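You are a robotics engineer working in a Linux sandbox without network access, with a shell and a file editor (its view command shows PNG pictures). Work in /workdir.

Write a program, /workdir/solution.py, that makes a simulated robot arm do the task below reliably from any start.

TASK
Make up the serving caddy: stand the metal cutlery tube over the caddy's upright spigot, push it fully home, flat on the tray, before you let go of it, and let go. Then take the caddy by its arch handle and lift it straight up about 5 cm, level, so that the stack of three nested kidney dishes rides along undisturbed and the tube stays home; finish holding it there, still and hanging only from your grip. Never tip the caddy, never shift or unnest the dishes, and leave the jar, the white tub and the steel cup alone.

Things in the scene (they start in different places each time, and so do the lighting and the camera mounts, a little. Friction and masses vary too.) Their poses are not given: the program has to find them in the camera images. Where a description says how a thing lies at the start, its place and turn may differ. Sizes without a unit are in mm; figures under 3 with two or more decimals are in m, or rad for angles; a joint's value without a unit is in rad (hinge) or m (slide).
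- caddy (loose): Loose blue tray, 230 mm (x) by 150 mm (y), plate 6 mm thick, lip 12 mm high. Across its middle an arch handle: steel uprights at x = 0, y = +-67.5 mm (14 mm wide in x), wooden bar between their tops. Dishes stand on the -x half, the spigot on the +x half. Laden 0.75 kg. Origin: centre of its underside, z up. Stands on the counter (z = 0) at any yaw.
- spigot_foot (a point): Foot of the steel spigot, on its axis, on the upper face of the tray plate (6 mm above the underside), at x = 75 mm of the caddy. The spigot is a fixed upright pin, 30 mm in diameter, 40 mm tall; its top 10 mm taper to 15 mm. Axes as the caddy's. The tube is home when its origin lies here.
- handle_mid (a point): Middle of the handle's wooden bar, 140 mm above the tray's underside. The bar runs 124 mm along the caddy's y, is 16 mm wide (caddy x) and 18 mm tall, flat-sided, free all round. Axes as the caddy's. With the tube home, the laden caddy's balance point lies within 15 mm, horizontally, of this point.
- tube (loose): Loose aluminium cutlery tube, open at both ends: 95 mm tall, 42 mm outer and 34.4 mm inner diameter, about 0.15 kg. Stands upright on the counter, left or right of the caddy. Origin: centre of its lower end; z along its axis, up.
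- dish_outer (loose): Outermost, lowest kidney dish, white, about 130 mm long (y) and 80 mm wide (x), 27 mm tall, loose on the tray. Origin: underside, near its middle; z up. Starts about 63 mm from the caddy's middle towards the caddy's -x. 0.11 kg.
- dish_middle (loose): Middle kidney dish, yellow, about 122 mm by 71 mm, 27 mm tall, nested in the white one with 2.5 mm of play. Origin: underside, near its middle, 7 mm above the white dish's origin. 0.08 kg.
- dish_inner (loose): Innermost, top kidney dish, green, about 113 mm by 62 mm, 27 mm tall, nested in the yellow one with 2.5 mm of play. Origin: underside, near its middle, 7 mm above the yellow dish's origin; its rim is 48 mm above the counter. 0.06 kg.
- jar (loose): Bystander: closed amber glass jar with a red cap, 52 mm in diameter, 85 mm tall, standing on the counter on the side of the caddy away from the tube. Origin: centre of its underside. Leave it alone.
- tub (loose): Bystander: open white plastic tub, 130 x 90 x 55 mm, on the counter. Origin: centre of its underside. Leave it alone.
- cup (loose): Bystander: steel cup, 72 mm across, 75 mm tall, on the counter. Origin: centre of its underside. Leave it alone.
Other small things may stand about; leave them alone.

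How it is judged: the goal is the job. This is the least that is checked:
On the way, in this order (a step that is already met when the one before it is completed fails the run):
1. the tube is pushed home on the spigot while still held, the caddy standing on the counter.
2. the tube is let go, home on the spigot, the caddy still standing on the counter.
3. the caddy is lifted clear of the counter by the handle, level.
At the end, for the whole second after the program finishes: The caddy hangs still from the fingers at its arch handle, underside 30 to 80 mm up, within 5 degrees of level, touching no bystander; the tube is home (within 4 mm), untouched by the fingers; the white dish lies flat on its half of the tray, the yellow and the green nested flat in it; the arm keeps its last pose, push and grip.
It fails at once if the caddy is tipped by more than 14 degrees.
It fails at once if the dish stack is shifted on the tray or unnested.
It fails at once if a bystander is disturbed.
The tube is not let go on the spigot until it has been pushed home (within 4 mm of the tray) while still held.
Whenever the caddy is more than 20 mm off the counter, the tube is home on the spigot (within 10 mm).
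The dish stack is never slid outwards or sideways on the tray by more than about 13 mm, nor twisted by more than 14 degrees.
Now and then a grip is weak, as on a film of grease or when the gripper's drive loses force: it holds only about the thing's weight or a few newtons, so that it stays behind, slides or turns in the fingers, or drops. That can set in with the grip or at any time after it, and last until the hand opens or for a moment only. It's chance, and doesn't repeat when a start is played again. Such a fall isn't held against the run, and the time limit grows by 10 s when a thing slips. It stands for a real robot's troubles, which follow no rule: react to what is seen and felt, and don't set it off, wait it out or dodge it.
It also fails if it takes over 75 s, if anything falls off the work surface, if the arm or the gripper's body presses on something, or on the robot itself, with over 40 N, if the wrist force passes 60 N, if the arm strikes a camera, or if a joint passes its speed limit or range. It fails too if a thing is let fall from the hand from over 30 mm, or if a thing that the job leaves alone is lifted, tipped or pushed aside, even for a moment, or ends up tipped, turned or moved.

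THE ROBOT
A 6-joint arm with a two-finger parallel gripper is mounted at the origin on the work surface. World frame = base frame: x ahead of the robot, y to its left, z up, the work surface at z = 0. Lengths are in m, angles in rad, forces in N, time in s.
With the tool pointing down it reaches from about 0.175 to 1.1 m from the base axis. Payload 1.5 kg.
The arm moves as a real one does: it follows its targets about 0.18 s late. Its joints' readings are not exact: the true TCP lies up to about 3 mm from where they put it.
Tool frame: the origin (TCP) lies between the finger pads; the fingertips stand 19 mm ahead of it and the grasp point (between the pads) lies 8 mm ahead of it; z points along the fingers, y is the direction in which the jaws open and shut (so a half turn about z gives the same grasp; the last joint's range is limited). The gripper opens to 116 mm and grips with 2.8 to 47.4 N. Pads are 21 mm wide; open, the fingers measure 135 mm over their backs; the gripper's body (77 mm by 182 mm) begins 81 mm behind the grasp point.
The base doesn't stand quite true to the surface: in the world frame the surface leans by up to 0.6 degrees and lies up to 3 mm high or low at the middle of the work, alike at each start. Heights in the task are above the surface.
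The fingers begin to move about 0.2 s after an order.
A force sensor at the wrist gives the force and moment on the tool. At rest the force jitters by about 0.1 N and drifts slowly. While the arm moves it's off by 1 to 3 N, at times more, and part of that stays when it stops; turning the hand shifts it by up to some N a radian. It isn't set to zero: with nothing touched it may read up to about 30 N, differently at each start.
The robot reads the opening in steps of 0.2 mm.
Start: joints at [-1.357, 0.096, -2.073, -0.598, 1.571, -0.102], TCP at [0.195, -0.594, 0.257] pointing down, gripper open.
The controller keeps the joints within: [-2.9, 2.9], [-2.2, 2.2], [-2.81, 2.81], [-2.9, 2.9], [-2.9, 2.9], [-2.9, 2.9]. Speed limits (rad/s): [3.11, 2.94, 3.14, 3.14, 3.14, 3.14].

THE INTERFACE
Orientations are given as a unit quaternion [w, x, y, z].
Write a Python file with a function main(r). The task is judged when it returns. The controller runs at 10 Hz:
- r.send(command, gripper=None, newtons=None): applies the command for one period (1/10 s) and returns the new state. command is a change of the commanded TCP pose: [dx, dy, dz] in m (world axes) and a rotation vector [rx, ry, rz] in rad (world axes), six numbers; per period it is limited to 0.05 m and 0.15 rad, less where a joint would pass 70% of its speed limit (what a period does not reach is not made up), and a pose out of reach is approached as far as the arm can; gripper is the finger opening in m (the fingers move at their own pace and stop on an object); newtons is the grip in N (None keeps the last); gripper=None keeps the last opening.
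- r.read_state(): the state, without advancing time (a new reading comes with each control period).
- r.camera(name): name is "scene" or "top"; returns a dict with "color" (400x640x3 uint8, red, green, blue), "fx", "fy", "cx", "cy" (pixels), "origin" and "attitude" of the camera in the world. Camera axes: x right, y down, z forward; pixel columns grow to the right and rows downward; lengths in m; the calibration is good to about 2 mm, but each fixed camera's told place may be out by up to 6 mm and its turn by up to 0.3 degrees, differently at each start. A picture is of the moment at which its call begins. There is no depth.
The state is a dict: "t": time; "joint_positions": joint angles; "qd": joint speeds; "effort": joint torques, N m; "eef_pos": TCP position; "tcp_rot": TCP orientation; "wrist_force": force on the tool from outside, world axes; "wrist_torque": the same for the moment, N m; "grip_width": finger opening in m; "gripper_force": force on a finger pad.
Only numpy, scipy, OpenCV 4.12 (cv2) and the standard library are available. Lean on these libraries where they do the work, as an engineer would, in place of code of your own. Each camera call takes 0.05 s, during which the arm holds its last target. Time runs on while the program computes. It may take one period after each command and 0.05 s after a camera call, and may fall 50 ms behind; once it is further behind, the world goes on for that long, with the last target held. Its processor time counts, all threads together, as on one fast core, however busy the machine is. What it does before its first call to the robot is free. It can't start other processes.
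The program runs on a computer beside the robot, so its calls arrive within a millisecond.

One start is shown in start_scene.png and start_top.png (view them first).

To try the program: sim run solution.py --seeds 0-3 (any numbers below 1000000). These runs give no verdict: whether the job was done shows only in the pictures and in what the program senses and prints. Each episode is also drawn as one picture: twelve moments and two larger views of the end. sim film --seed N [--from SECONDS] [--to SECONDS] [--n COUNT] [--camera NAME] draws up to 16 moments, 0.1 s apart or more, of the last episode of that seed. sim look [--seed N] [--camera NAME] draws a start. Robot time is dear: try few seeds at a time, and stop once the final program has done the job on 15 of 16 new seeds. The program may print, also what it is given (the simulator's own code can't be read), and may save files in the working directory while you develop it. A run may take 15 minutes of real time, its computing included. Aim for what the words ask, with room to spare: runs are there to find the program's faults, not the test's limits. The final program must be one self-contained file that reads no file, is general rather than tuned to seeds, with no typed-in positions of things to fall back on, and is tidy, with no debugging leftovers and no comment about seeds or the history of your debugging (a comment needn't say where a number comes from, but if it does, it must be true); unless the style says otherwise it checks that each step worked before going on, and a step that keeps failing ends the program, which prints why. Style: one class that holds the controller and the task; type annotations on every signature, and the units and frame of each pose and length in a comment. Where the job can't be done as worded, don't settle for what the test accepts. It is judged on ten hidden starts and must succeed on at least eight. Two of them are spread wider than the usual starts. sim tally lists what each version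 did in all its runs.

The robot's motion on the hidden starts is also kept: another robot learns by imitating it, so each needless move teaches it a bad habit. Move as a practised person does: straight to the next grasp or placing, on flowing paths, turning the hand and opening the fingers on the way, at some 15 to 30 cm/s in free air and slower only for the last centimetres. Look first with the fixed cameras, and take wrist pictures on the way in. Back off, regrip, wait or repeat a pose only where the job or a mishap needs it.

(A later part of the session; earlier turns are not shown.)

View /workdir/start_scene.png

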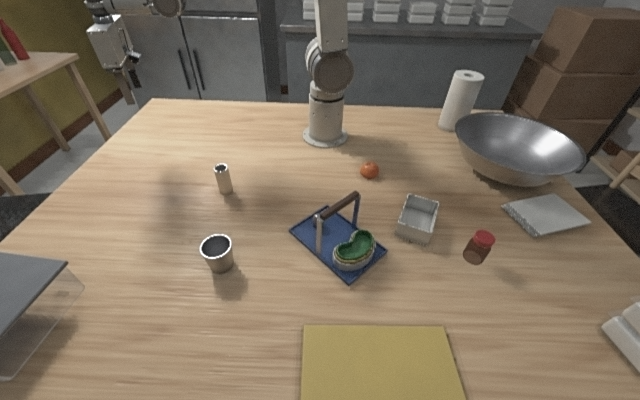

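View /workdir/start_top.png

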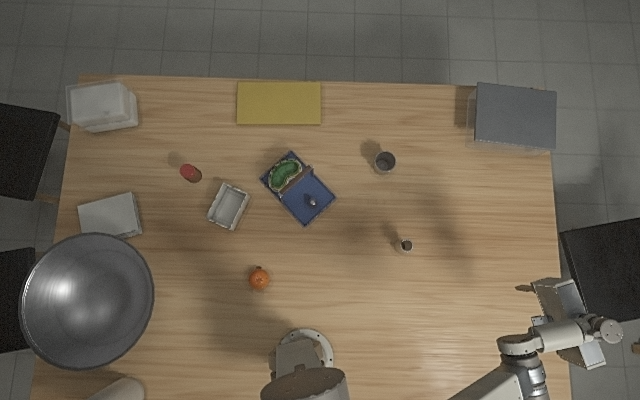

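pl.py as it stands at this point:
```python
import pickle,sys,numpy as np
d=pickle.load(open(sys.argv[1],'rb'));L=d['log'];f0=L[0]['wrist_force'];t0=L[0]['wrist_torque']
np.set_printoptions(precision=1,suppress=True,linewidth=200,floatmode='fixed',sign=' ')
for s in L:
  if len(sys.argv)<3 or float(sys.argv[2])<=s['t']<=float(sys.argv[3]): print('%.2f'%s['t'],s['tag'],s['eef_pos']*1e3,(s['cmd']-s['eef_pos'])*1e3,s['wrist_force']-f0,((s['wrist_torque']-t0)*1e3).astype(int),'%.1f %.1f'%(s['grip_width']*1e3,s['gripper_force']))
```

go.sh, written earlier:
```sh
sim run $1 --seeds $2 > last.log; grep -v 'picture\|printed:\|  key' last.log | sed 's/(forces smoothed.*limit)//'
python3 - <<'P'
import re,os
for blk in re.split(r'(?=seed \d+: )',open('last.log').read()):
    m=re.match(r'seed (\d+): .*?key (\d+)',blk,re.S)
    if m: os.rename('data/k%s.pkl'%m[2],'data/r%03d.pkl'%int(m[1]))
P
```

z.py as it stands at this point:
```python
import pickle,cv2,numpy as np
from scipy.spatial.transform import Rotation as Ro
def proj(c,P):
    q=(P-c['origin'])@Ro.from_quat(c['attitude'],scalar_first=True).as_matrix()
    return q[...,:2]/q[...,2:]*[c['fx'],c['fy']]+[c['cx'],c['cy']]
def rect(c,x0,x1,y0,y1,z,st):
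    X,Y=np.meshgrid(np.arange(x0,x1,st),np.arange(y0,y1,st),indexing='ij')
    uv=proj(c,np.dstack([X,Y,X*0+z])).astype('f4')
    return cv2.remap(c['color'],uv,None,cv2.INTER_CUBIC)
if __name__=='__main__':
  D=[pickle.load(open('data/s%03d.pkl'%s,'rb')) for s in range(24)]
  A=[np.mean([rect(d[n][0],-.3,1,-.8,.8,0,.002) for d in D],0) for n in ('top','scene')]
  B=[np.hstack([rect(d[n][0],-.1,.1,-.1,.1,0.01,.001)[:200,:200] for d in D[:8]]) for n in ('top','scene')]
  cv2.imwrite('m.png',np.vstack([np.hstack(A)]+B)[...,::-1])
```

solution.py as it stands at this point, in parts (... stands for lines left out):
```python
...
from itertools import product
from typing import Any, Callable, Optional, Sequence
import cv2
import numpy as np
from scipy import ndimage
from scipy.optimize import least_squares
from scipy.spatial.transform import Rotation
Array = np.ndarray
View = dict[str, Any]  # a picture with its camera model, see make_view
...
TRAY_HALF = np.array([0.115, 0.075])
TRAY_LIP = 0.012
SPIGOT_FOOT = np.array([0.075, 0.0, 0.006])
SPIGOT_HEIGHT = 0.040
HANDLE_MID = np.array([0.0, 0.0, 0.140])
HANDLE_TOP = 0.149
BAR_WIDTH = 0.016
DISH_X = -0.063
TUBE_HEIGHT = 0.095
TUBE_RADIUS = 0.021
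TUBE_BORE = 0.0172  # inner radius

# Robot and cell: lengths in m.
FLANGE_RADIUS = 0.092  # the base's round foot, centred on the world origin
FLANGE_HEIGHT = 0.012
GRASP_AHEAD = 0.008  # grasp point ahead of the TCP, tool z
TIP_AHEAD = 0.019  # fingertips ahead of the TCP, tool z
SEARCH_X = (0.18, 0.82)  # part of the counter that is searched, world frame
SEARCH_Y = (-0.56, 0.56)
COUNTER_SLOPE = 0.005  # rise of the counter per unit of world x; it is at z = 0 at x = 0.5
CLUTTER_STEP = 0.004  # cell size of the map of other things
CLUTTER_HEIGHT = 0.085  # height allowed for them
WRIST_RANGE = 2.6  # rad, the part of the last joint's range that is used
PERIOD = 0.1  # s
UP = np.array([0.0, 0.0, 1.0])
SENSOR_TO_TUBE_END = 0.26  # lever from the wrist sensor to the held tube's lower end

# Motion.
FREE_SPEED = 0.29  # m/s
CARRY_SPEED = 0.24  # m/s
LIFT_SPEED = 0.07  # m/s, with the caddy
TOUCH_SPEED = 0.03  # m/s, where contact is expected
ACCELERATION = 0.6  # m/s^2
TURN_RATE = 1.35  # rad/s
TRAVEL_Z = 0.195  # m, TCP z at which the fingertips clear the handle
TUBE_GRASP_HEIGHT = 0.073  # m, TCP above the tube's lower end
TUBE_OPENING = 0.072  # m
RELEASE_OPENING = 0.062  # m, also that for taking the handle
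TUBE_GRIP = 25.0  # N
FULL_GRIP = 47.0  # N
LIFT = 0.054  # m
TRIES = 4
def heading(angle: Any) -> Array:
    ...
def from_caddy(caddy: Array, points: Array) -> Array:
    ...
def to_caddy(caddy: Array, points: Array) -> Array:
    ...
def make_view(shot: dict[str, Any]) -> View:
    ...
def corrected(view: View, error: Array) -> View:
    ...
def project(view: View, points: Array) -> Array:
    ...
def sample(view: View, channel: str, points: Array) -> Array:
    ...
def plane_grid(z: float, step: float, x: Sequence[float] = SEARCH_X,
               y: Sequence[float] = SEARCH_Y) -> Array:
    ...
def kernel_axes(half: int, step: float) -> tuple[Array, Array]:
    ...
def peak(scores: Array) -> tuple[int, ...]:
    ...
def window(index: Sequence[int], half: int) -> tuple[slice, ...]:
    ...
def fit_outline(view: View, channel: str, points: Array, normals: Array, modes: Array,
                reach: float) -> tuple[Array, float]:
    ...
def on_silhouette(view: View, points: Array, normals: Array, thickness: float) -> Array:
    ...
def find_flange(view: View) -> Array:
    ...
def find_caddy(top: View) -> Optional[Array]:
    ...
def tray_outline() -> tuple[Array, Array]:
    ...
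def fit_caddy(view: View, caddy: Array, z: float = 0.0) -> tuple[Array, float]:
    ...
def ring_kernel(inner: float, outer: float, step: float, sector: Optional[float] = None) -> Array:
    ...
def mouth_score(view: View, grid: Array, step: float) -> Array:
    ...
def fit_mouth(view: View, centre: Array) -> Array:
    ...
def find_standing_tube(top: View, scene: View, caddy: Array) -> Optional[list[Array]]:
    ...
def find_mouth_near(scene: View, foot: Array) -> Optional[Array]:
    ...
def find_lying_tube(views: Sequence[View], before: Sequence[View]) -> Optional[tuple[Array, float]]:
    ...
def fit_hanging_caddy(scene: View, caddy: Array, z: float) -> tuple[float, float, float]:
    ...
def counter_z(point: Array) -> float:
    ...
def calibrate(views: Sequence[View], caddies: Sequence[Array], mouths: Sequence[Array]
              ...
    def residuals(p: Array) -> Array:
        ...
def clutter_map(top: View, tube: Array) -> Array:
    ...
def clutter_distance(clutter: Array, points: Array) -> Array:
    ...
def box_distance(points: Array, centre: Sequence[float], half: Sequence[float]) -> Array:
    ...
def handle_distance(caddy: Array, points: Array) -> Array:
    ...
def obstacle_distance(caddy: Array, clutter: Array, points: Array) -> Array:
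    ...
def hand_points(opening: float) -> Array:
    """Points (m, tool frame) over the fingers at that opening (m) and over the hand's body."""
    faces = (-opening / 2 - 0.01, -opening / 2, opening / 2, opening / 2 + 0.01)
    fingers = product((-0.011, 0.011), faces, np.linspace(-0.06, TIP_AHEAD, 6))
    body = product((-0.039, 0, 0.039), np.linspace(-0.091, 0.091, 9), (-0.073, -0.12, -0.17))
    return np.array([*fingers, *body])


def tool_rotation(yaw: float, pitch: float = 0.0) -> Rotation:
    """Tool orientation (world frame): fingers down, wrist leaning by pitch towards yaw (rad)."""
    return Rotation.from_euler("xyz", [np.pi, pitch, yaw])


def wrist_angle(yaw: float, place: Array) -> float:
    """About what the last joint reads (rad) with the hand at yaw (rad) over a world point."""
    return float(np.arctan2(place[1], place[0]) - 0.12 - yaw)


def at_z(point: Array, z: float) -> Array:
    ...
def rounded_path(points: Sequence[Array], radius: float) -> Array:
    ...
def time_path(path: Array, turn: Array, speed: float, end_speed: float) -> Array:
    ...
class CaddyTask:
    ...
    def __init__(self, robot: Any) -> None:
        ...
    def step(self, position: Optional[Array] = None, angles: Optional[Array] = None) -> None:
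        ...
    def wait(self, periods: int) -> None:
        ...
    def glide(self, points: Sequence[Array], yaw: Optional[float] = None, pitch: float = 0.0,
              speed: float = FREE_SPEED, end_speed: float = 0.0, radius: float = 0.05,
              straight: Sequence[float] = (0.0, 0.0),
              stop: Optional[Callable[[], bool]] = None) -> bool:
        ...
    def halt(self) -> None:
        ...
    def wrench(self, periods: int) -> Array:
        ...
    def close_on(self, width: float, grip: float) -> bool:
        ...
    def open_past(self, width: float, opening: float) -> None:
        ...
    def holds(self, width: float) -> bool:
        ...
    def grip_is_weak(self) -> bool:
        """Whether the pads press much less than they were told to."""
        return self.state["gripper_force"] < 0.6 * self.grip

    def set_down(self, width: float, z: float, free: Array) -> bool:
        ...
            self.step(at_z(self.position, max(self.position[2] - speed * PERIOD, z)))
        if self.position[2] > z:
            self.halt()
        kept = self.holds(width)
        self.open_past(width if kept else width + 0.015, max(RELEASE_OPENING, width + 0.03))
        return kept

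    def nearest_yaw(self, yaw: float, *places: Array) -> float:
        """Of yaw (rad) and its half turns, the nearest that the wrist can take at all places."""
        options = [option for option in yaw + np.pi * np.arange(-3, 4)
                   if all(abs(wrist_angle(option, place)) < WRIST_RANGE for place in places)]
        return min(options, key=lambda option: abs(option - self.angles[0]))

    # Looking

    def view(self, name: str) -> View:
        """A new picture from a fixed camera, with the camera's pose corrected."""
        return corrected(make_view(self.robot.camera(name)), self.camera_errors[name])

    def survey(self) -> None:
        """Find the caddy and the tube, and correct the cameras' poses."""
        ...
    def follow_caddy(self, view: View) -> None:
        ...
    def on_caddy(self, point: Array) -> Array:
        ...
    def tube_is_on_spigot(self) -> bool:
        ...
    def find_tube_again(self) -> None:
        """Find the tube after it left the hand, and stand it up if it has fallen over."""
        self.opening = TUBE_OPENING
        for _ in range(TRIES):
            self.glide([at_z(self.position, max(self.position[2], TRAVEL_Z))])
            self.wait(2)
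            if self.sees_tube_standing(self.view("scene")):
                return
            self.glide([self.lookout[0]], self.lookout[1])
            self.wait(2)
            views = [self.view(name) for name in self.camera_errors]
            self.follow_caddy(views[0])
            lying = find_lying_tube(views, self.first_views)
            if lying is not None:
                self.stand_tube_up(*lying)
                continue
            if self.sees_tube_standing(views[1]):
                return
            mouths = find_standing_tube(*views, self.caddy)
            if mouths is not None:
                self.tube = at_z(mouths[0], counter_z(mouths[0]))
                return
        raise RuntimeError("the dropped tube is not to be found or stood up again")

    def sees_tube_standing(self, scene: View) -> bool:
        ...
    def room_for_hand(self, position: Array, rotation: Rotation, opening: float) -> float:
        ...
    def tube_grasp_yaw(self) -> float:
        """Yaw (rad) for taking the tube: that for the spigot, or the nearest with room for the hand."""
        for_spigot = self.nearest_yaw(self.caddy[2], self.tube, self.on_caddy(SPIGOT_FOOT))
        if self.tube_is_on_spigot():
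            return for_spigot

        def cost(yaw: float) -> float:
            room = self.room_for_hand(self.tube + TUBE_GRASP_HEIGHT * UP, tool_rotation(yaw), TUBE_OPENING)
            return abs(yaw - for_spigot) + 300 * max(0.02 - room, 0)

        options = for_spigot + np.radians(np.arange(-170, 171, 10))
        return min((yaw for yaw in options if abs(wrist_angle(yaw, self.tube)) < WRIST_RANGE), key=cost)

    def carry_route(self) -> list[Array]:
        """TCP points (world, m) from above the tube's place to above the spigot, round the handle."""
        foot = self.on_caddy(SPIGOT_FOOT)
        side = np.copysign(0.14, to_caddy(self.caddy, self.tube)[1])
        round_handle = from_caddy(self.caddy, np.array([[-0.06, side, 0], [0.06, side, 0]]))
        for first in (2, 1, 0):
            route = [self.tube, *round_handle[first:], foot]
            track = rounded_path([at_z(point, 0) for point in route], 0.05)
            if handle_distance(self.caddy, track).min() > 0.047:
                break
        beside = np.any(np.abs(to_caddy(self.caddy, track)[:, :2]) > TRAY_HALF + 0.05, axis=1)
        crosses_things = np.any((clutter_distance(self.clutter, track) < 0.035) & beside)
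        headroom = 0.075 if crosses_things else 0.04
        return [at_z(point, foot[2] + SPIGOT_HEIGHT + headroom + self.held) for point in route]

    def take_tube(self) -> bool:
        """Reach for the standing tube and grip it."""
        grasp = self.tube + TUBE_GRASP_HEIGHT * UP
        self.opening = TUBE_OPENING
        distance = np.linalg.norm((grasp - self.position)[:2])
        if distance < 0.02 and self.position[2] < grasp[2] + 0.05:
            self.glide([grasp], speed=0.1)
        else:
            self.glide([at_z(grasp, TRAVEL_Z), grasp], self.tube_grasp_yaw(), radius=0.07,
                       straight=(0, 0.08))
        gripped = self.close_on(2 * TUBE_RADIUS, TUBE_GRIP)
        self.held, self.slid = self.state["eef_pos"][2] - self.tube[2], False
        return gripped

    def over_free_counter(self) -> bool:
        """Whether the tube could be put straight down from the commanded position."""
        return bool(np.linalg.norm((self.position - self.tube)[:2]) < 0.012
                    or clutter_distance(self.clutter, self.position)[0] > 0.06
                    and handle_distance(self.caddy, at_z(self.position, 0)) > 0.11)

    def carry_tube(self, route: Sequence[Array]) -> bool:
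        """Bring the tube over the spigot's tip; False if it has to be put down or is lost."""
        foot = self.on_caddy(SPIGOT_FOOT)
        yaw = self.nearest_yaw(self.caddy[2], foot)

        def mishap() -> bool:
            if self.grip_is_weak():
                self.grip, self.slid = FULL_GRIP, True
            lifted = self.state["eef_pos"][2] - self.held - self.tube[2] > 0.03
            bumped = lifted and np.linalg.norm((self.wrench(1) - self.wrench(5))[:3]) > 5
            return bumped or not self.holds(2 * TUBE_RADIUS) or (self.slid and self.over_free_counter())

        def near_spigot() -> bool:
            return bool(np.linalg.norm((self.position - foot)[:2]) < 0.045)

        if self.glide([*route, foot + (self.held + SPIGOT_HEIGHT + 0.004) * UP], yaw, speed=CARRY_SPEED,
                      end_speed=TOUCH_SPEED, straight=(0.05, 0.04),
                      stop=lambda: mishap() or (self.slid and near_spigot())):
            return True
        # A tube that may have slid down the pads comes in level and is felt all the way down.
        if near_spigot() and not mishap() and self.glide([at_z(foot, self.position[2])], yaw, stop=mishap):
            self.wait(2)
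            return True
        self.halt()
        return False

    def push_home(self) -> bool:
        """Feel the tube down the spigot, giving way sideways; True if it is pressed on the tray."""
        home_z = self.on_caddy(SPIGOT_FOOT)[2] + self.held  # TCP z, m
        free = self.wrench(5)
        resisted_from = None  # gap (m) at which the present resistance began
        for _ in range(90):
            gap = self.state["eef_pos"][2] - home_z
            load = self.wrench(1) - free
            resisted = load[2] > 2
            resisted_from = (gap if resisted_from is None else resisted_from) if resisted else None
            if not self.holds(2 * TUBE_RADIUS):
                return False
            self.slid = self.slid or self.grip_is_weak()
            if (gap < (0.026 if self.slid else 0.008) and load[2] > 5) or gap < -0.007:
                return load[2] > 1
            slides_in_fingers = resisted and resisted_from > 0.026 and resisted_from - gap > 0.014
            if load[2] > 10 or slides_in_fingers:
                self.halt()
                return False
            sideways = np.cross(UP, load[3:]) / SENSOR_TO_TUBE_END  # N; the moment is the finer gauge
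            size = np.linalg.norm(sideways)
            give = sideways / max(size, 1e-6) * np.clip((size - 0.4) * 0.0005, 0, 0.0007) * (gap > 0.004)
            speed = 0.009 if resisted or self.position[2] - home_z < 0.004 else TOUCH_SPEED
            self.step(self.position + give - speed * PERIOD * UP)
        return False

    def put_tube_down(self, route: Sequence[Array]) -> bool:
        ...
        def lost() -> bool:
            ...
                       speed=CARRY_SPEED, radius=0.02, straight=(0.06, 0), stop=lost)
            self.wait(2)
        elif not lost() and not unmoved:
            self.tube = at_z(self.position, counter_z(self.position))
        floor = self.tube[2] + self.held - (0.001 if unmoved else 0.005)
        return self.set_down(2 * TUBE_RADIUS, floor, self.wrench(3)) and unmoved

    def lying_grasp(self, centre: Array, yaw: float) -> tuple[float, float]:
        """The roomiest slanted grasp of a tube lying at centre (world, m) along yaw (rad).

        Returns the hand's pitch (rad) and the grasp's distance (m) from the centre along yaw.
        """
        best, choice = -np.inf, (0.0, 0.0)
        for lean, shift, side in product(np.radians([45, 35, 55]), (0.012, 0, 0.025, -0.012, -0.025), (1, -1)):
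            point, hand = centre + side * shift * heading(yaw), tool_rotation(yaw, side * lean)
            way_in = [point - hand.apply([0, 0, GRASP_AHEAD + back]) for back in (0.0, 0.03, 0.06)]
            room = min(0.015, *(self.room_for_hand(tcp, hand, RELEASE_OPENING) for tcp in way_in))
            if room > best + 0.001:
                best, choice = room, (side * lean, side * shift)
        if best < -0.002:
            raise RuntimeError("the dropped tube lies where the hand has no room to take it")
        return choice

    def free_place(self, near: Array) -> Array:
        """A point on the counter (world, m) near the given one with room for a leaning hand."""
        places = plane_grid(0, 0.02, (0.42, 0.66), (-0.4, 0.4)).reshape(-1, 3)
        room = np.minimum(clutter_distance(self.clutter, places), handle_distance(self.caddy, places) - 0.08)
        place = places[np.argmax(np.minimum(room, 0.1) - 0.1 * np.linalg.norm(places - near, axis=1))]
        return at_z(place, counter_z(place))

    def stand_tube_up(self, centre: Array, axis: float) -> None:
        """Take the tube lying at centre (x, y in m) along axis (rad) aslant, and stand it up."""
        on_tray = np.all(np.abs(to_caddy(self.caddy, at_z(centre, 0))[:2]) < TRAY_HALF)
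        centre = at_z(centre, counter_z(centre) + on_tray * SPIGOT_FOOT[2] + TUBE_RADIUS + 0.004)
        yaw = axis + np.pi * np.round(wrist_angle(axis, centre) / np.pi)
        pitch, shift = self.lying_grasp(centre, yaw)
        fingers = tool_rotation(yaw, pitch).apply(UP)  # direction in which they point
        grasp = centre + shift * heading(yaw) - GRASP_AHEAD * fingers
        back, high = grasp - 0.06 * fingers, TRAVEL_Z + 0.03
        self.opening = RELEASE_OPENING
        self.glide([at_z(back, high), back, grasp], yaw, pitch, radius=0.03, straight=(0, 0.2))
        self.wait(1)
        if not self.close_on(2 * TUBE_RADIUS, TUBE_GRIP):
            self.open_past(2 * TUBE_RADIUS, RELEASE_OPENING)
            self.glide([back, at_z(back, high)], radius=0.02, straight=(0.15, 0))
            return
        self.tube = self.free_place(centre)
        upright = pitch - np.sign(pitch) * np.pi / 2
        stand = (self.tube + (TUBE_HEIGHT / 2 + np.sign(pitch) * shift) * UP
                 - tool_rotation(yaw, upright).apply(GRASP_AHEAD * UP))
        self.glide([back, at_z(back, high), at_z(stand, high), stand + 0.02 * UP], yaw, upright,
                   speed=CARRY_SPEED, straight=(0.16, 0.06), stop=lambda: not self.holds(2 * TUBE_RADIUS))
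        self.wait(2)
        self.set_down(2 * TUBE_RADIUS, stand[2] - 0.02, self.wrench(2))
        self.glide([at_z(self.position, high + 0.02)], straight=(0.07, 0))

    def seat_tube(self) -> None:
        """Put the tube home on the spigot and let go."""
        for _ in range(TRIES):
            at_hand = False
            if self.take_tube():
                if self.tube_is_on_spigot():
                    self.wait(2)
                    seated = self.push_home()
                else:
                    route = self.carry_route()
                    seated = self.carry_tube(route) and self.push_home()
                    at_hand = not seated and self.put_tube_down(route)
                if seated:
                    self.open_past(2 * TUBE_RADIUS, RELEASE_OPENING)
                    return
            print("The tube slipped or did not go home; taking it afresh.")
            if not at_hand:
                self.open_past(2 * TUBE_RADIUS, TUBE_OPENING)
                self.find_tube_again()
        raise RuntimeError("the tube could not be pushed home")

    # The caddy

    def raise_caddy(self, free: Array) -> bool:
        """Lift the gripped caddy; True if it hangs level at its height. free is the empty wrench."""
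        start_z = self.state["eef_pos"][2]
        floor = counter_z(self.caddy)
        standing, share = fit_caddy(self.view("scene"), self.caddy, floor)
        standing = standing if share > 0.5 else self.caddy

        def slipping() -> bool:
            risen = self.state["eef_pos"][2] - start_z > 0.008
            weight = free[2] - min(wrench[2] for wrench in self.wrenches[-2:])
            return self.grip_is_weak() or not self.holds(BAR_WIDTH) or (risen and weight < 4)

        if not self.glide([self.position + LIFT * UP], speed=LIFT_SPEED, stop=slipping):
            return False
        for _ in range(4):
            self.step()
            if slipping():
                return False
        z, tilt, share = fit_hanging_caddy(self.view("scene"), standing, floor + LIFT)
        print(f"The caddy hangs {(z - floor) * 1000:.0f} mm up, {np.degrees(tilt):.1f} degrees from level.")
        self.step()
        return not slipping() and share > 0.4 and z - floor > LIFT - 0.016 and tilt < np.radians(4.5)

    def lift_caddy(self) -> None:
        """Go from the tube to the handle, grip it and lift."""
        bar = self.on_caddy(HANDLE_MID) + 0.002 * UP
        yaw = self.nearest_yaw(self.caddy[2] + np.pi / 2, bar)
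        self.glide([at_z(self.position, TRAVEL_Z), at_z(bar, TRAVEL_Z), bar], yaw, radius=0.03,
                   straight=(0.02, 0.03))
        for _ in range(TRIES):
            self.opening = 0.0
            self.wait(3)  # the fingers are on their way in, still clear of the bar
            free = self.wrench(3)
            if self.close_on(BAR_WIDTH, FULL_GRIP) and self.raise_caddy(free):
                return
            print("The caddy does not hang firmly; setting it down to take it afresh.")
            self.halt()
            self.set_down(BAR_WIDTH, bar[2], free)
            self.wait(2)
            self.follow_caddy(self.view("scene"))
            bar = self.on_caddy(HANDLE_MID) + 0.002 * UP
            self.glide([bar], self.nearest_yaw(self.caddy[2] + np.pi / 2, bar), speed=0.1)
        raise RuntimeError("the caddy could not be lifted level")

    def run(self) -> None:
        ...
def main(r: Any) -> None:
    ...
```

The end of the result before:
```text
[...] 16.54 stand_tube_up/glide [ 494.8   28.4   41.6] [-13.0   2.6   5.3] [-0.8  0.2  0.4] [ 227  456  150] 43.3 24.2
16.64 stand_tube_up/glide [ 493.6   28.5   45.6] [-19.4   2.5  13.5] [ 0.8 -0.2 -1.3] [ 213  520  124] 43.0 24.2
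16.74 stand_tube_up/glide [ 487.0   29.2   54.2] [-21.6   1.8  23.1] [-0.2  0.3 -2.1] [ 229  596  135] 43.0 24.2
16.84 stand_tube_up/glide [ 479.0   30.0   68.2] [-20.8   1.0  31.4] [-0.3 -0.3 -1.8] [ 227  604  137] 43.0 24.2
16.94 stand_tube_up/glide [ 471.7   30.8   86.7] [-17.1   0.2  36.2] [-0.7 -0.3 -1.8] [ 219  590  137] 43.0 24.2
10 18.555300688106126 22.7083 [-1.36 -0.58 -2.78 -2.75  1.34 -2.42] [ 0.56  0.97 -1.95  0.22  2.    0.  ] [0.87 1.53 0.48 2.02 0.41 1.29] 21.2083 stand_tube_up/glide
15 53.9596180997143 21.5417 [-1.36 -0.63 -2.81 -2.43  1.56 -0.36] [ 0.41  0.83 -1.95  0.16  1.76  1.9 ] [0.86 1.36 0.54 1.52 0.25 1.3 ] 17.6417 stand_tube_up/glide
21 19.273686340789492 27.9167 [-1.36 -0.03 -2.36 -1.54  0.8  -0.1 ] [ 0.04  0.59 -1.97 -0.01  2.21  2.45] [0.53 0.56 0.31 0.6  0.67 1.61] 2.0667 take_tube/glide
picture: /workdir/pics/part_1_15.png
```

```bash
cd /workdir; python3 pl.py data/r015.pkl 20.2 22.2;python3 pl.py data/r010.pkl 22 23.2
```

View /workdir/pics/part_1_15.png

```text
20.24 stand_tube_up/glide [ 431.8  179.5   64.0] [ -5.2   0.5 -17.3] [ 0.2 -0.1 -1.1] [ 143 -865   59] 43.0 24.4
20.34 stand_tube_up/wait [ 432.5  178.8   56.3] [-6.0  1.2 -9.6] [ 0.0  0.3 -1.3] [ 133 -844   88] 43.0 24.4
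20.44 stand_tube_up/wait [ 433.1  178.1   52.9] [-6.5  1.9 -6.2] [ 0.0  0.1 -1.2] [ 122 -830   61] 43.0 24.4
20.54 stand_tube_up/set_down [ 433.6  177.8   51.6] [-7.0  2.2 -8.0] [-0.2  0.0 -0.6] [ 128 -816   66] 43.0 24.4
20.64 stand_tube_up/set_down [ 434.0  177.7   49.9] [-7.4  2.3 -9.2] [-0.1 -0.3 -0.5] [ 110 -811   69] 43.0 24.4
20.74 stand_tube_up/set_down [ 434.1  177.6   47.0] [-7.5  2.4 -9.3] [ 0.0 -0.3 -0.7] [ 117 -809   66] 43.0 24.4
20.84 stand_tube_up/set_down [ 434.1  177.6   43.8] [-7.5  2.4 -9.1] [-0.0 -0.0 -0.7] [ 122 -802   88] 43.0 24.4
20.94 stand_tube_up/set_down [ 434.1  177.6   40.7] [-7.6  2.4 -9.0] [ 0.2 -0.2 -0.8] [ 130 -827   75] 43.0 24.4
21.04 stand_tube_up/set_down [ 433.4  177.5   37.4] [-6.9  2.5 -8.7] [ 0.1  0.3 -0.9] [ 127 -817   70] 43.0 24.4
21.14 stand_tube_up/set_down [ 433.0  177.4   34.3] [-6.4  2.6 -8.6] [-0.3 -0.5 -1.1] [ 127 -811   60] 43.0 24.4
21.24 stand_tube_up/set_down [ 432.9  177.4   31.2] [-6.4  2.6 -8.5] [ 0.1 -0.2 -0.6] [ 123 -829   60] 43.0 24.4
21.34 stand_tube_up/set_down [ 433.0  177.4   28.3] [-6.4  2.6 -8.6] [-0.4 -0.1 -0.6] [ 121 -833   75] 43.0 24.4
21.44 stand_tube_up/set_down [ 433.2  177.6   26.6] [-6.6  2.4 -9.9] [-3.4 -6.9 41.8] [  990  3240   797] 43.0 48.2
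21.54 set_down/halt [ 433.3  177.7   26.2] [-6.8  2.3  0.4] [-6.9 -6.0 53.2] [ 1434  4536   846] 43.0 53.4
21.64 set_down/open_past [ 433.4  177.6   26.3] [-6.8  2.4  0.2] [-7.6 -5.0 42.5] [ 1190  3635   755] 43.0 48.0
21.74 set_down/open_past [ 433.5  177.7   26.8] [-7.0  2.3 -0.2] [-6.4 -2.0 24.1] [  783  1925   430] 43.0 37.7
21.84 set_down/open_past [ 433.7  177.6   26.9] [-7.1  2.4 -0.3] [-1.7 -4.9 19.4] [  404  1196   532] 51.0 9.0
21.94 stand_tube_up/glide [ 433.7  177.6   26.9] [-7.1  2.4  2.5] [-1.0 -3.6 14.5] [ 397  730  424] 63.5 6.8
22.04 stand_tube_up/glide [ 433.1  177.6   27.9] [-6.6  2.4 10.0] [ 0.1  0.0  0.8] [ 170 -568   42] 70.9 0.2
22.14 stand_tube_up/glide [ 431.9  177.3   33.0] [-5.4  2.7 19.2] [-0.1 -0.3 -0.7] [ 127 -614   70] 72.0 0.0
22.01 stand_tube_up/set_down [ 415.4  156.5   86.3] [ 0.1  0.2 -4.5] [ 0.9 -0.8 -1.7] [-597  212  689] 42.2 24.9
22.11 stand_tube_up/set_down [ 415.7  156.4   85.4] [-0.3  0.3 -6.6] [ 0.6 -0.7 -1.1] [-585  218  683] 42.2 24.9
22.21 stand_tube_up/set_down [ 415.8  156.3   82.5] [-0.4  0.4 -6.7] [ 0.8 -0.6 -1.6] [-594  219  689] 42.2 24.9
22.31 stand_tube_up/set_down [ 415.7  156.2   79.0] [-0.3  0.5 -6.2] [ 0.6 -0.6 -1.4] [-600  226  680] 42.2 24.9
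22.41 stand_tube_up/set_down [ 415.6  156.2   75.7] [-0.1  0.5 -5.9] [ 0.9 -0.6 -1.5] [-602  228  695] 42.2 24.9
22.51 stand_tube_up/set_down [ 415.5  156.2   72.6] [-0.1  0.5 -5.9] [ 0.8 -0.7 -1.6] [-603  221  675] 42.2 24.9
22.61 stand_tube_up/set_down [ 415.7  156.5   71.0] [-0.3  0.2 -7.3] [-0.6 -2.0  7.0] [  79 -563  659] 42.2 24.8
22.71 set_down/halt [ 416.0  156.9   70.9] [-0.6 -0.2  0.2] [-1.6 -3.5 18.2] [  944 -1670   604] 42.2 24.8
22.81 set_down/open_past [ 416.2  156.9   71.0] [-0.8 -0.2  0.1] [-1.6 -0.9  8.1] [ 386 -475  863] 42.2 24.8
22.91 set_down/open_past [ 416.9  156.8   71.0] [-1.5 -0.2 -0.0] [-0.3 -0.5  3.4] [ -96 -118  786] 42.2 24.8
23.01 set_down/open_past [ 417.3  156.7   70.5] [-1.9  0.0  0.5] [ 0.6 -0.4 -0.1] [-461   48  676] 50.2 0.0
23.11 stand_tube_up/glide [ 417.6  156.5   71.1] [-2.2  0.2  2.9] [ 0.8 -0.8 -0.2] [-453   41  680] 62.7 0.0
```

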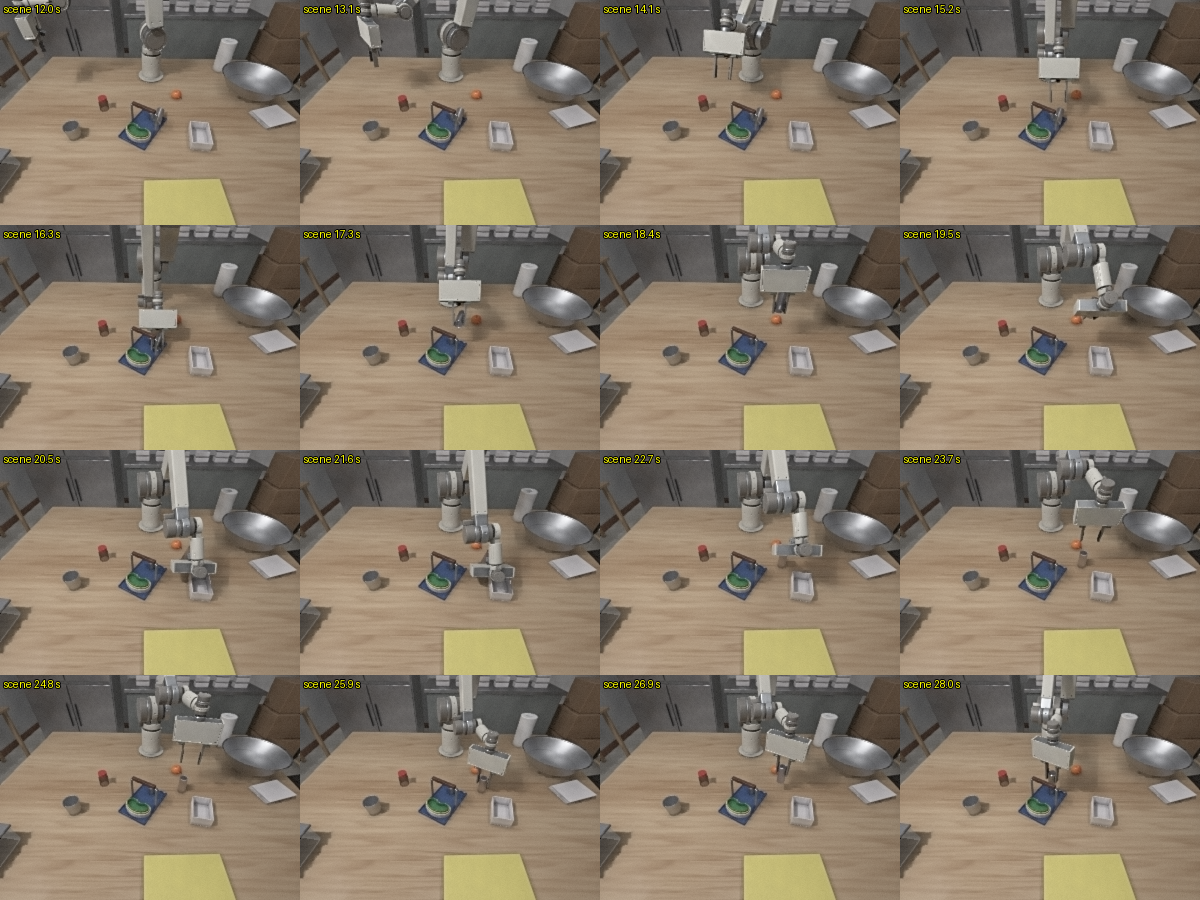

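```bash
cd /workdir; cat > kin.py <<'E'
import pickle,numpy as np
from scipy.spatial.transform import Rotation as R
from scipy.optimize import least_squares
L=sum([pickle.load(open('data/r%03d.pkl'%s,'rb'))['log'] for s in (10,15,21,3)],[])
q=np.array([l['joint_positions'] for l in L]);P=np.array([l['eef_pos'] for l in L]);Q=R.from_quat([l['tcp_rot'] for l in L],scalar_first=True)
def frames(q,s=(1,1)):
    q=np.atleast_2d(q)
    A=R.from_euler('z',q[:,0]);B=A*R.from_euler('y',q[:,1]);C=B*R.from_euler('y',-q[:,2]);D=C*R.from_euler('y',q[:,3])
    return A,B,C,D
A,B,C,D=frames(q)
rel=D.inv()*Q
for i in (0,250,600,900): print(q[i,4:].round(2),rel[i].as_matrix().round(2).tolist())
X=np.concatenate([np.tile([[0],[0],[1.]],(len(q),1,1)),A.as_matrix()[:,:,:2],B.as_matrix()[:,:,[0,2]],C.as_matrix()[:,:,[0,2]],D.as_matrix()[:,:,[0,2]],Q.as_matrix()[:,:,2:]],2)
w,res,*_=np.linalg.lstsq(X.reshape(-1,10),P.ravel(),rcond=None);print(w.round(4),np.sqrt(res/len(q)))
E
python3 kin.py
```

```text
[ 1.57 -0.1 ] [[-0.0, 0.0, 1.0], [0.1, -0.99, 0.0], [0.99, 0.1, 0.0]]
[ 1.57 -0.33] [[-0.0, 0.0, 1.0], [0.33, -0.94, 0.0], [0.94, 0.33, 0.0]]
[1.57 0.52] [[0.0, 0.0, 1.0], [-0.5, -0.87, 0.0], [0.87, -0.5, 0.0]]
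[1.57 2.09] [[0.0, -0.0, 1.0], [-0.87, 0.5, 0.0], [-0.5, -0.87, -0.0]]
[ 0.287   0.      0.0639 -0.      0.4728  0.      0.4937 -0.      0.1685
  0.2223] [2.07076982e-16]
```

```bash
cd /workdir; cat > ik.py <<'E'
import numpy as np
from scipy.spatial.transform import Rotation as R
def ik(p,yaw,pitch):
    M=R.from_euler('xyz',[np.pi,pitch,yaw]).as_matrix();z=M[:,2];w=p-.2223*z
    r=np.hypot(*w[:2]); q1=np.arctan2(w[1],w[0])-np.arcsin(min(.0639/r,1));A=R.from_euler('z',q1).as_matrix()
    zl=A.T@z;wl=A.T@w;phi=np.arctan2(-zl[2],zl[0]);q5=np.arccos(zl[1])
    a=wl[[0,2]]-.1685*np.array([np.sin(phi),np.cos(phi)])-[0,.287];d=np.hypot(*a)
    e=np.arccos(np.clip((d*d-.4728**2-.4937**2)/(2*.4728*.4937),-1,1));q2=np.arctan2(a[0],a[1])-np.arctan2(.4937*np.sin(e),.4728+.4937*np.cos(e))
    return np.array([q1,q2,-e,phi-q2-e,q5])
if __name__=='__main__':
  print(ik(np.array([.1946,-.5935,.2567]),-1.254,0))
  for lean in (0,30,45,55):
    print('lean',lean,' columns: lean direction 0=out..180=in; q3/q4 worst over z')
    for r in (.27,.3,.35,.4,.45,.5,.55,.6,.7):
        o=[]
        for b in (0,45,90,135,180,225,270,315):
            Q=np.array([ik(np.array([r,0,z]),np.radians(b),np.radians(lean)) for z in (.03,.1,.225)])
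            o.append('%.2f/%.2f'%(-Q[:,2].min(),-Q[:,3].min()))
        print(r,*o)
E
python3 ik.py
```

```text
[-1.35644347  0.09585637 -2.07460997 -0.59967001  1.57079633]
lean 0  columns: lean direction 0=out..180=in; q3/q4 worst over z
0.27 2.94/1.61 2.94/1.61 2.94/1.61 2.94/1.61 2.94/1.61 2.94/1.61 2.94/1.61 2.94/1.61
0.3 2.88/1.55 2.88/1.55 2.88/1.55 2.88/1.55 2.88/1.55 2.88/1.55 2.88/1.55 2.88/1.55
0.35 2.77/1.47 2.77/1.47 2.77/1.47 2.77/1.47 2.77/1.47 2.77/1.47 2.77/1.47 2.77/1.47
0.4 2.67/1.40 2.67/1.40 2.67/1.40 2.67/1.40 2.67/1.40 2.67/1.40 2.67/1.40 2.67/1.40
0.45 2.56/1.33 2.56/1.33 2.56/1.33 2.56/1.33 2.56/1.33 2.56/1.33 2.56/1.33 2.56/1.33
0.5 2.45/1.27 2.45/1.27 2.45/1.27 2.45/1.27 2.45/1.27 2.45/1.27 2.45/1.27 2.45/1.27
0.55 2.34/1.21 2.34/1.21 2.34/1.21 2.34/1.21 2.34/1.21 2.34/1.21 2.34/1.21 2.34/1.21
0.6 2.22/1.15 2.22/1.15 2.22/1.15 2.22/1.15 2.22/1.15 2.22/1.15 2.22/1.15 2.22/1.15
0.7 1.98/1.02 1.98/1.02 1.98/1.02 1.98/1.02 1.98/1.02 1.98/1.02 1.98/1.02 1.98/1.02
lean 30  columns: lean direction 0=out..180=in; q3/q4 worst over z
0.27 2.66/0.64 2.73/0.85 2.90/1.57 3.01/2.90 3.04/-0.05 3.10/2.47 2.88/1.05 2.72/0.69
0.3 2.60/0.63 2.67/0.84 2.84/1.52 2.97/2.71 3.03/3.15 3.03/2.30 2.83/1.08 2.66/0.69
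0.35 2.49/0.60 2.56/0.81 2.74/1.45 2.87/2.46 2.95/2.84 2.92/2.13 2.73/1.10 2.55/0.68
0.4 2.38/0.56 2.46/0.77 2.64/1.38 2.78/2.27 2.85/2.60 2.81/2.01 2.63/1.10 2.44/0.66
0.45 2.26/0.52 2.35/0.72 2.53/1.32 2.67/2.13 2.74/2.42 2.70/1.92 2.52/1.08 2.33/0.62
0.5 2.15/0.47 2.23/0.67 2.42/1.26 2.57/2.01 2.64/2.28 2.59/1.84 2.41/1.05 2.22/0.58
0.55 2.02/0.42 2.12/0.62 2.31/1.20 2.46/1.91 2.53/2.16 2.48/1.76 2.30/1.02 2.11/0.54
0.6 1.90/0.36 1.99/0.57 2.20/1.14 2.35/1.82 2.42/2.06 2.37/1.69 2.19/0.98 1.99/0.49
0.7 1.63/0.24 1.74/0.45 1.96/1.01 2.13/1.65 2.19/1.88 2.14/1.56 1.96/0.88 1.73/0.38
lean 45  columns: lean direction 0=out..180=in; q3/q4 worst over z
0.27 2.50/0.35 2.60/0.54 2.84/1.30 3.08/3.12 3.07/-1.79 3.14/2.40 2.80/0.72 2.58/0.40
0.3 2.44/0.32 2.54/0.52 2.79/1.29 3.02/2.99 3.14/3.56 3.05/2.37 2.75/0.77 2.52/0.39
0.35 2.33/0.28 2.43/0.49 2.69/1.27 2.92/2.80 3.02/3.31 2.94/2.31 2.66/0.81 2.41/0.37
0.4 2.21/0.24 2.32/0.45 2.60/1.23 2.82/2.63 2.91/3.09 2.83/2.24 2.57/0.84 2.30/0.34
0.45 2.09/0.19 2.21/0.40 2.50/1.19 2.71/2.49 2.80/2.91 2.74/2.17 2.47/0.84 2.19/0.30
0.5 1.97/0.13 2.09/0.36 2.39/1.15 2.61/2.36 2.69/2.75 2.63/2.10 2.37/0.83 2.08/0.26
0.55 1.84/0.08 1.97/0.30 2.28/1.10 2.50/2.25 2.58/2.61 2.53/2.03 2.26/0.82 1.96/0.21
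0.6 1.71/0.02 1.85/0.25 2.17/1.05 2.39/2.15 2.47/2.49 2.42/1.96 2.15/0.79 1.83/0.16
0.7 1.41/-0.12 1.58/0.12 1.94/0.94 2.16/1.97 2.24/2.28 2.19/1.83 1.92/0.72 1.56/0.05
lean 55  columns: lean direction 0=out..180=in; q3/q4 worst over z
0.27 2.40/0.17 2.50/0.33 2.78/1.04 3.08/3.17 2.98/-1.86 3.11/2.01 2.72/0.51 2.48/0.22
0.3 2.33/0.14 2.44/0.31 2.74/1.06 3.01/3.09 3.02/-2.52 3.06/2.19 2.68/0.55 2.42/0.21
0.35 2.22/0.09 2.33/0.28 2.65/1.07 2.91/2.96 2.97/3.51 2.94/2.31 2.59/0.59 2.31/0.17
0.4 2.10/0.04 2.22/0.23 2.56/1.06 2.81/2.82 2.88/3.32 2.87/2.34 2.51/0.62 2.20/0.13
0.45 1.98/-0.02 2.11/0.19 2.46/1.04 2.70/2.69 2.78/3.15 2.77/2.31 2.41/0.63 2.09/0.09
0.5 1.85/-0.08 1.99/0.13 2.36/1.01 2.60/2.58 2.67/3.00 2.66/2.27 2.32/0.63 1.97/0.05
0.55 1.72/-0.14 1.87/0.08 2.26/0.98 2.49/2.47 2.57/2.86 2.55/2.21 2.22/0.63 1.85/-0.00
0.6 1.57/-0.21 1.74/0.02 2.15/0.94 2.38/2.37 2.46/2.74 2.43/2.15 2.11/0.61 1.72/-0.06
0.7 1.25/-0.36 1.45/-0.11 1.91/0.85 2.15/2.19 2.24/2.52 2.20/2.02 1.88/0.56 1.43/-0.18
```

```bash
cd /workdir; python3 - <<'E'
def rep(s,a,b):
    assert s.count(a)==1,(a,s.count(a)); return s.replace(a,b)
def body(s,start,end,new):
    i=s.index(start); j=s.index(end,i); return s[:i]+new+s[j:]
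s=open('solution.py').read()
s=rep(s,"WRIST_RANGE = 2.6  # rad, the part of the last joint's range that is used\n","")
s=rep(s,"GRASP_AHEAD = 0.008","""SHOULDER_Z, SIDE_OFFSET = 0.287, 0.0639  # the arm's links, fitted to its joint and TCP readings
UPPER_ARM, FOREARM, WRIST_LINK, TOOL_LENGTH = 0.4728, 0.4937, 0.1685, 0.2223
GRASP_AHEAD = 0.008""")
s=body(s,"def wrist_angle(","def at_z(",'''def arm_allows(position: Array, yaw: float, pitch: float = 0.0) -> bool:
    """Whether the elbow and wrist joints are well within range at a TCP position (world, m) and angles."""
    hand = tool_rotation(yaw, pitch).as_matrix()
    wrist = position - TOOL_LENGTH * hand[:, 2]
    swing = np.arctan2(wrist[1], wrist[0]) - np.arcsin(min(SIDE_OFFSET / np.hypot(*wrist[:2]), 1))
    dip = np.arctan2(-hand[2, 2], hand[:, 2] @ heading(swing))
    link = np.sin(dip) * heading(swing) + np.cos(dip) * UP
    forearm_end = wrist - WRIST_LINK * link
    out, up = forearm_end @ heading(swing), forearm_end[2] - SHOULDER_Z
    cosine = (out ** 2 + up ** 2 - UPPER_ARM ** 2 - FOREARM ** 2) / (2 * UPPER_ARM * FOREARM)
    elbow = np.arccos(np.clip(cosine, -1, 1))
    shoulder = np.arctan2(out, up) - np.arctan2(FOREARM * np.sin(elbow), UPPER_ARM + FOREARM * np.cos(elbow))
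    roll = np.arctan2(-hand[:, 1] @ link, hand[:, 0] @ link)
    roll += 2 * np.pi * np.round((swing - yaw - roll) / (2 * np.pi))
    return bool(0.3 < elbow < 2.78 and abs(dip - shoulder - elbow) < 2.7 and abs(roll) < 2.65)


def round_base(start: Array, end: Array) -> list[Array]:
    """TCP points (world, m) from start to end, bowed out where the arm would fold up too tightly."""
    line = np.linspace(start, end, 50)[5:-5]
    nearest = line[np.argmin(np.linalg.norm(line[:, :2], axis=1))]
    radius = np.linalg.norm(nearest[:2])
    return [end] if radius > 0.3 else [at_z(nearest * 0.32 / radius, nearest[2]), end]


''')
s=rep(s,"(-0.073, -0.12, -0.17))","(-0.073, -0.12, -0.17, -0.24))")
s=body(s,"    def nearest_yaw(","    # Looking",'''    def nearest_yaw(self, yaw: float, *places: Array) -> float:
        """Of yaw (rad) and its half turns, the nearest that the wrist can take over all world points."""
        options = [option for option in yaw + np.pi * np.arange(-3, 4)
                   if all(arm_allows(at_z(place, TRAVEL_Z), option) for place in places)]
        if not options:
            raise RuntimeError("a thing is out of the arm's reach")
        return min(options, key=lambda option: abs(option - self.angles[0]))

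''')
s=rep(s,"if abs(wrist_angle(yaw, self.tube)) < WRIST_RANGE), key=cost)","if arm_allows(at_z(self.tube, TRAVEL_Z), yaw)), key=cost)")
s=rep(s,"self.glide([self.lookout[0]], self.lookout[1])","self.glide(round_base(self.position, self.lookout[0]), self.lookout[1])")
s=rep(s,'''            self.glide([at_z(grasp, TRAVEL_Z), grasp], self.tube_grasp_yaw(), radius=0.07,
                       straight=(0, 0.08))''','''            self.glide([*round_base(self.position, at_z(grasp, TRAVEL_Z)), grasp], self.tube_grasp_yaw(),
                       radius=0.07, straight=(0, 0.08))''')
s=body(s,"        side = np.copysign(0.14","        beside = np.any(np.abs(to_caddy(self.caddy, track)",'''        side = np.copysign(0.14, to_caddy(self.caddy, self.tube)[1])
        near, far = (from_caddy(self.caddy, np.array([[-0.06, y, 0], [0.06, y, 0]])) for y in (side, -side))
        for detour in ([], near[1:], near, far[1:], far):
            route = [self.tube, *detour, foot]
            track = rounded_path([at_z(point, 0) for point in route], 0.05)
            if handle_distance(self.caddy, track).min() > 0.047 and np.linalg.norm(track, axis=1).min() > 0.315:
                break
        else:
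            return [at_z(point, HANDLE_TOP + 0.05 + self.held) for point in (self.tube, foot)]
''')
s=body(s,"    def lying_grasp(","    def seat_tube(",'''    def lying_grasp(self, centre: Array, yaw: float) -> tuple[float, float]:
        """The roomiest slanted grasp of a tube lying at centre (world, m) along yaw (rad).

        Returns the hand's pitch (rad) and the grasp's distance (m) from the centre along yaw.
        """
        best, choice = -np.inf, (0.0, 0.0)
        for lean, shift, side in product(np.radians([45, 35, 55]), (0.012, 0, 0.025, -0.012, -0.025), (1, -1)):
            point, hand = centre + side * shift * heading(yaw), tool_rotation(yaw, side * lean)
            way_in = [point - hand.apply([0, 0, GRASP_AHEAD + back]) for back in (0.0, 0.03, 0.06)]
            if not all(arm_allows(tcp, yaw, side * lean) for tcp in (*way_in, at_z(way_in[-1], SWING_Z))):
                continue
            room = min(0.015, *(self.room_for_hand(tcp, hand, RELEASE_OPENING) for tcp in way_in))
            if room > best + 0.001:
                best, choice = room, (side * lean, side * shift)
        if best < -0.002:
            raise RuntimeError("the dropped tube lies where the hand has no room to take it")
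        return choice

    def standing_room(self, pitch: float, height: float) -> tuple[Array, Array, float]:
        """The nearest free place for a tube held height (m) above its end with the hand at pitch (rad).

        Returns the place on the counter and the TCP position (world, m), and the hand's yaw (rad).
        """
        places = plane_grid(0, 0.03, (0.38, 0.7), (-0.42, 0.42)).reshape(-1, 3)
        places = places[(clutter_distance(self.clutter, places) > 0.07)
                        & (handle_distance(self.caddy, places) > 0.13)]
        for place in sorted(places, key=lambda point: np.linalg.norm((point - self.position)[:2])):
            place = at_z(place, counter_z(place))
            for yaw in self.angles[0] + np.radians([0, 35, -35, 70, -70, 105, -105, 140, -140]):
                hand = tool_rotation(yaw, pitch)
                tcp = place + height * UP - hand.apply(GRASP_AHEAD * UP)
                sideways_or_out = np.sign(pitch) * heading(yaw) @ place > -0.2 * np.linalg.norm(place)
                if (sideways_or_out and arm_allows(tcp, yaw, pitch)
                        and self.room_for_hand(tcp, hand, TUBE_OPENING) > 0.035):
                    return place, tcp, yaw
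        raise RuntimeError("there is no room on the counter to stand the dropped tube up")

    def stand_tube_up(self, centre: Array, axis: float) -> None:
        """Take the tube lying at centre (x, y in m) along axis (rad) aslant, and stand it up."""
        on_tray = np.all(np.abs(to_caddy(self.caddy, at_z(centre, 0))[:2]) < TRAY_HALF)
        centre = at_z(centre, counter_z(centre) + on_tray * SPIGOT_FOOT[2] + TUBE_RADIUS + 0.004)
        yaw = axis + np.pi * np.round((np.arctan2(centre[1], centre[0]) - axis) / np.pi)
        pitch, shift = self.lying_grasp(centre, yaw)
        fingers = tool_rotation(yaw, pitch).apply(UP)  # direction in which they point
        grasp = centre + shift * heading(yaw) - GRASP_AHEAD * fingers
        back = grasp - 0.06 * fingers
        self.opening = RELEASE_OPENING
        self.glide(round_base(self.position, at_z(back, SWING_Z)), yaw)
        self.glide([back, grasp], yaw, pitch, radius=0.03, straight=(0, 0.18))
        self.wait(1)
        if not self.close_on(2 * TUBE_RADIUS, TUBE_GRIP):
            self.open_past(2 * TUBE_RADIUS, RELEASE_OPENING)
            self.glide([back, at_z(back, SWING_Z)], radius=0.02, straight=(0.18, 0))
            return
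        upright = pitch - np.sign(pitch) * np.pi / 2
        self.tube, stand, yaw = self.standing_room(upright, TUBE_HEIGHT / 2 + np.sign(pitch) * shift)
        self.glide([back, at_z(back, SWING_Z), at_z(stand, SWING_Z), stand + 0.02 * UP], yaw, upright,
                   speed=CARRY_SPEED, straight=(0.18, 0.08), stop=lambda: not self.holds(2 * TUBE_RADIUS))
        self.wait(2)
        self.set_down(2 * TUBE_RADIUS, stand[2] - 0.02, self.wrench(2))
        self.glide([at_z(self.position, max(SWING_Z, self.position[2] + 0.04))], straight=(0.07, 0))

''')
s=rep(s,"TUBE_GRASP_HEIGHT = 0.073","SWING_Z = 0.25  # m, TCP z at which the hand is pitched\nTUBE_GRASP_HEIGHT = 0.073")
s=rep(s,"self.slid = self.slid or self.grip_is_weak()","self.slid |= self.grip_is_weak()")
s=rep(s,'return self.state["gripper_force"] < 0.6 * self.grip','return bool(self.state["gripper_force"] < 0.6 * self.grip)')
assert 'wrist_angle' not in s
open('solution.py','w').write(s)
E
cat > f_mix.py <<'E'
def fault(s,tag,g,n):
    t=s.task
    if not hasattr(s,'k'):
        s.k=0; s.mode=MODES[int(s.pics[0][2]['origin'][0]*1e7)]; print('mode',s.mode)
    m=s.mode; d=np.linalg.norm((t.position-t.tube)[:2]); foot=t.on_caddy(SPIGOT_FOOT); e=np.linalg.norm((t.position-foot)[:2])
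    if s.k==0:
        if m=='start' and 'carry_tube' in tag or m in('mid','drop') and 'carry_tube' in tag and d>.07 or m=='near' and 'carry_tube' in tag and e<.09 \
          or m=='ins' and 'push_home' in tag or m in('hang','hdrop') and 'raise_caddy' in tag and t.position[2]>(.16 if m=='hang' else .19) or m=='hstart' and 'raise_caddy' in tag: s.k=1
        if m[:3]=='off' and 'close_on' in tag:
            s.k=-1; s.true=t.caddy.copy(); t.caddy=t.caddy+np.array([.6,.8,0])*int(m[3:])*1e-3
    if s.k>0:
        if m in('drop','hdrop'):
            s.k+=1
            if s.k>4: s.k=-1
            return (0.052 if m=='drop' else .026),n
        if g>0: s.k=-1
        else: return g,2.8
    return g,n
E
cat > mk.py <<'E'
import pickle,sys
M={int(pickle.load(open('data/s%03d.pkl'%int(a.split(':')[0]),'rb'))['top'][0]['origin'][0]*1e7):a.split(':')[1] for a in sys.argv[1:]}
open('run3.py','w').write(open('solution.py').read()+open('harness.py').read()+'MODES=%r\n'%M+open('f_mix.py').read())
print(','.join(a.split(':')[0] for a in sys.argv[1:]))
E
bash go.sh run3.py $(python3 mk.py 8:start 11:mid 13:near 14:ins 16:hang 17:off7 18:hdrop 12:drop)
```

```text
seed 8: ran (17.04 s, 1.04 s of it while the program computed)
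  peaks : {'wrist_N': 22.58, 'joint_speed': 0.48}
    mode start
    The tube slipped or did not go home; taking it afresh.
    The caddy hangs 52 mm up, 0.0 degrees from level.
seed 11: ran (17.11 s, 1.31 s of it while the program computed)
  peaks : {'wrist_N': 13.04, 'joint_speed': 0.41}
    mode mid
    The caddy hangs 56 mm up, 0.7 degrees from level.
seed 13: ran (15.25 s, 1.05 s of it while the program computed)
  peaks : {'wrist_N': 16.9, 'joint_speed': 0.41}
    mode near
    The caddy hangs 54 mm up, 1.3 degrees from level.
seed 14: ran (13.58 s, 0.78 s of it while the program computed)
  peaks : {'wrist_N': 12.8, 'joint_speed': 0.41}
    mode ins
    The caddy hangs 54 mm up, 1.7 degrees from level.
seed 16: ran (18.38 s, 0.48 s of it while the program computed)
  peaks : {'wrist_N': 19.05, 'joint_speed': 0.46}
    mode hang
    The tube slipped or did not go home; taking it afresh.
    The caddy does not hang firmly; setting it down to take it afresh.
    The caddy hangs 53 mm up, 0.2 degrees from level.
seed 17: ran (15.56 s, 0.36 s of it while the program computed)
  peaks : {'wrist_N': 17.61, 'joint_speed': 0.44}
    mode off7
    The caddy hangs 53 mm up, 0.1 degrees from level.
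seed 18: ran (19.48 s, 0.68 s of it while the program computed)
  peaks : {'wrist_N': 14.11, 'joint_speed': 0.48}
    mode hdrop
    The caddy does not hang firmly; setting it down to take it afresh.
    The caddy hangs 53 mm up, 1.1 degrees from level.
seed 12: ran (36.85 s, 0.75 s of it while the program computed)
  peaks : {'wrist_N': 30.63, 'joint_speed': 0.41}
    mode drop
    The tube slipped or did not go home; taking it afresh.
    The caddy hangs 52 mm up, 0.5 degrees from level.
8 run
```

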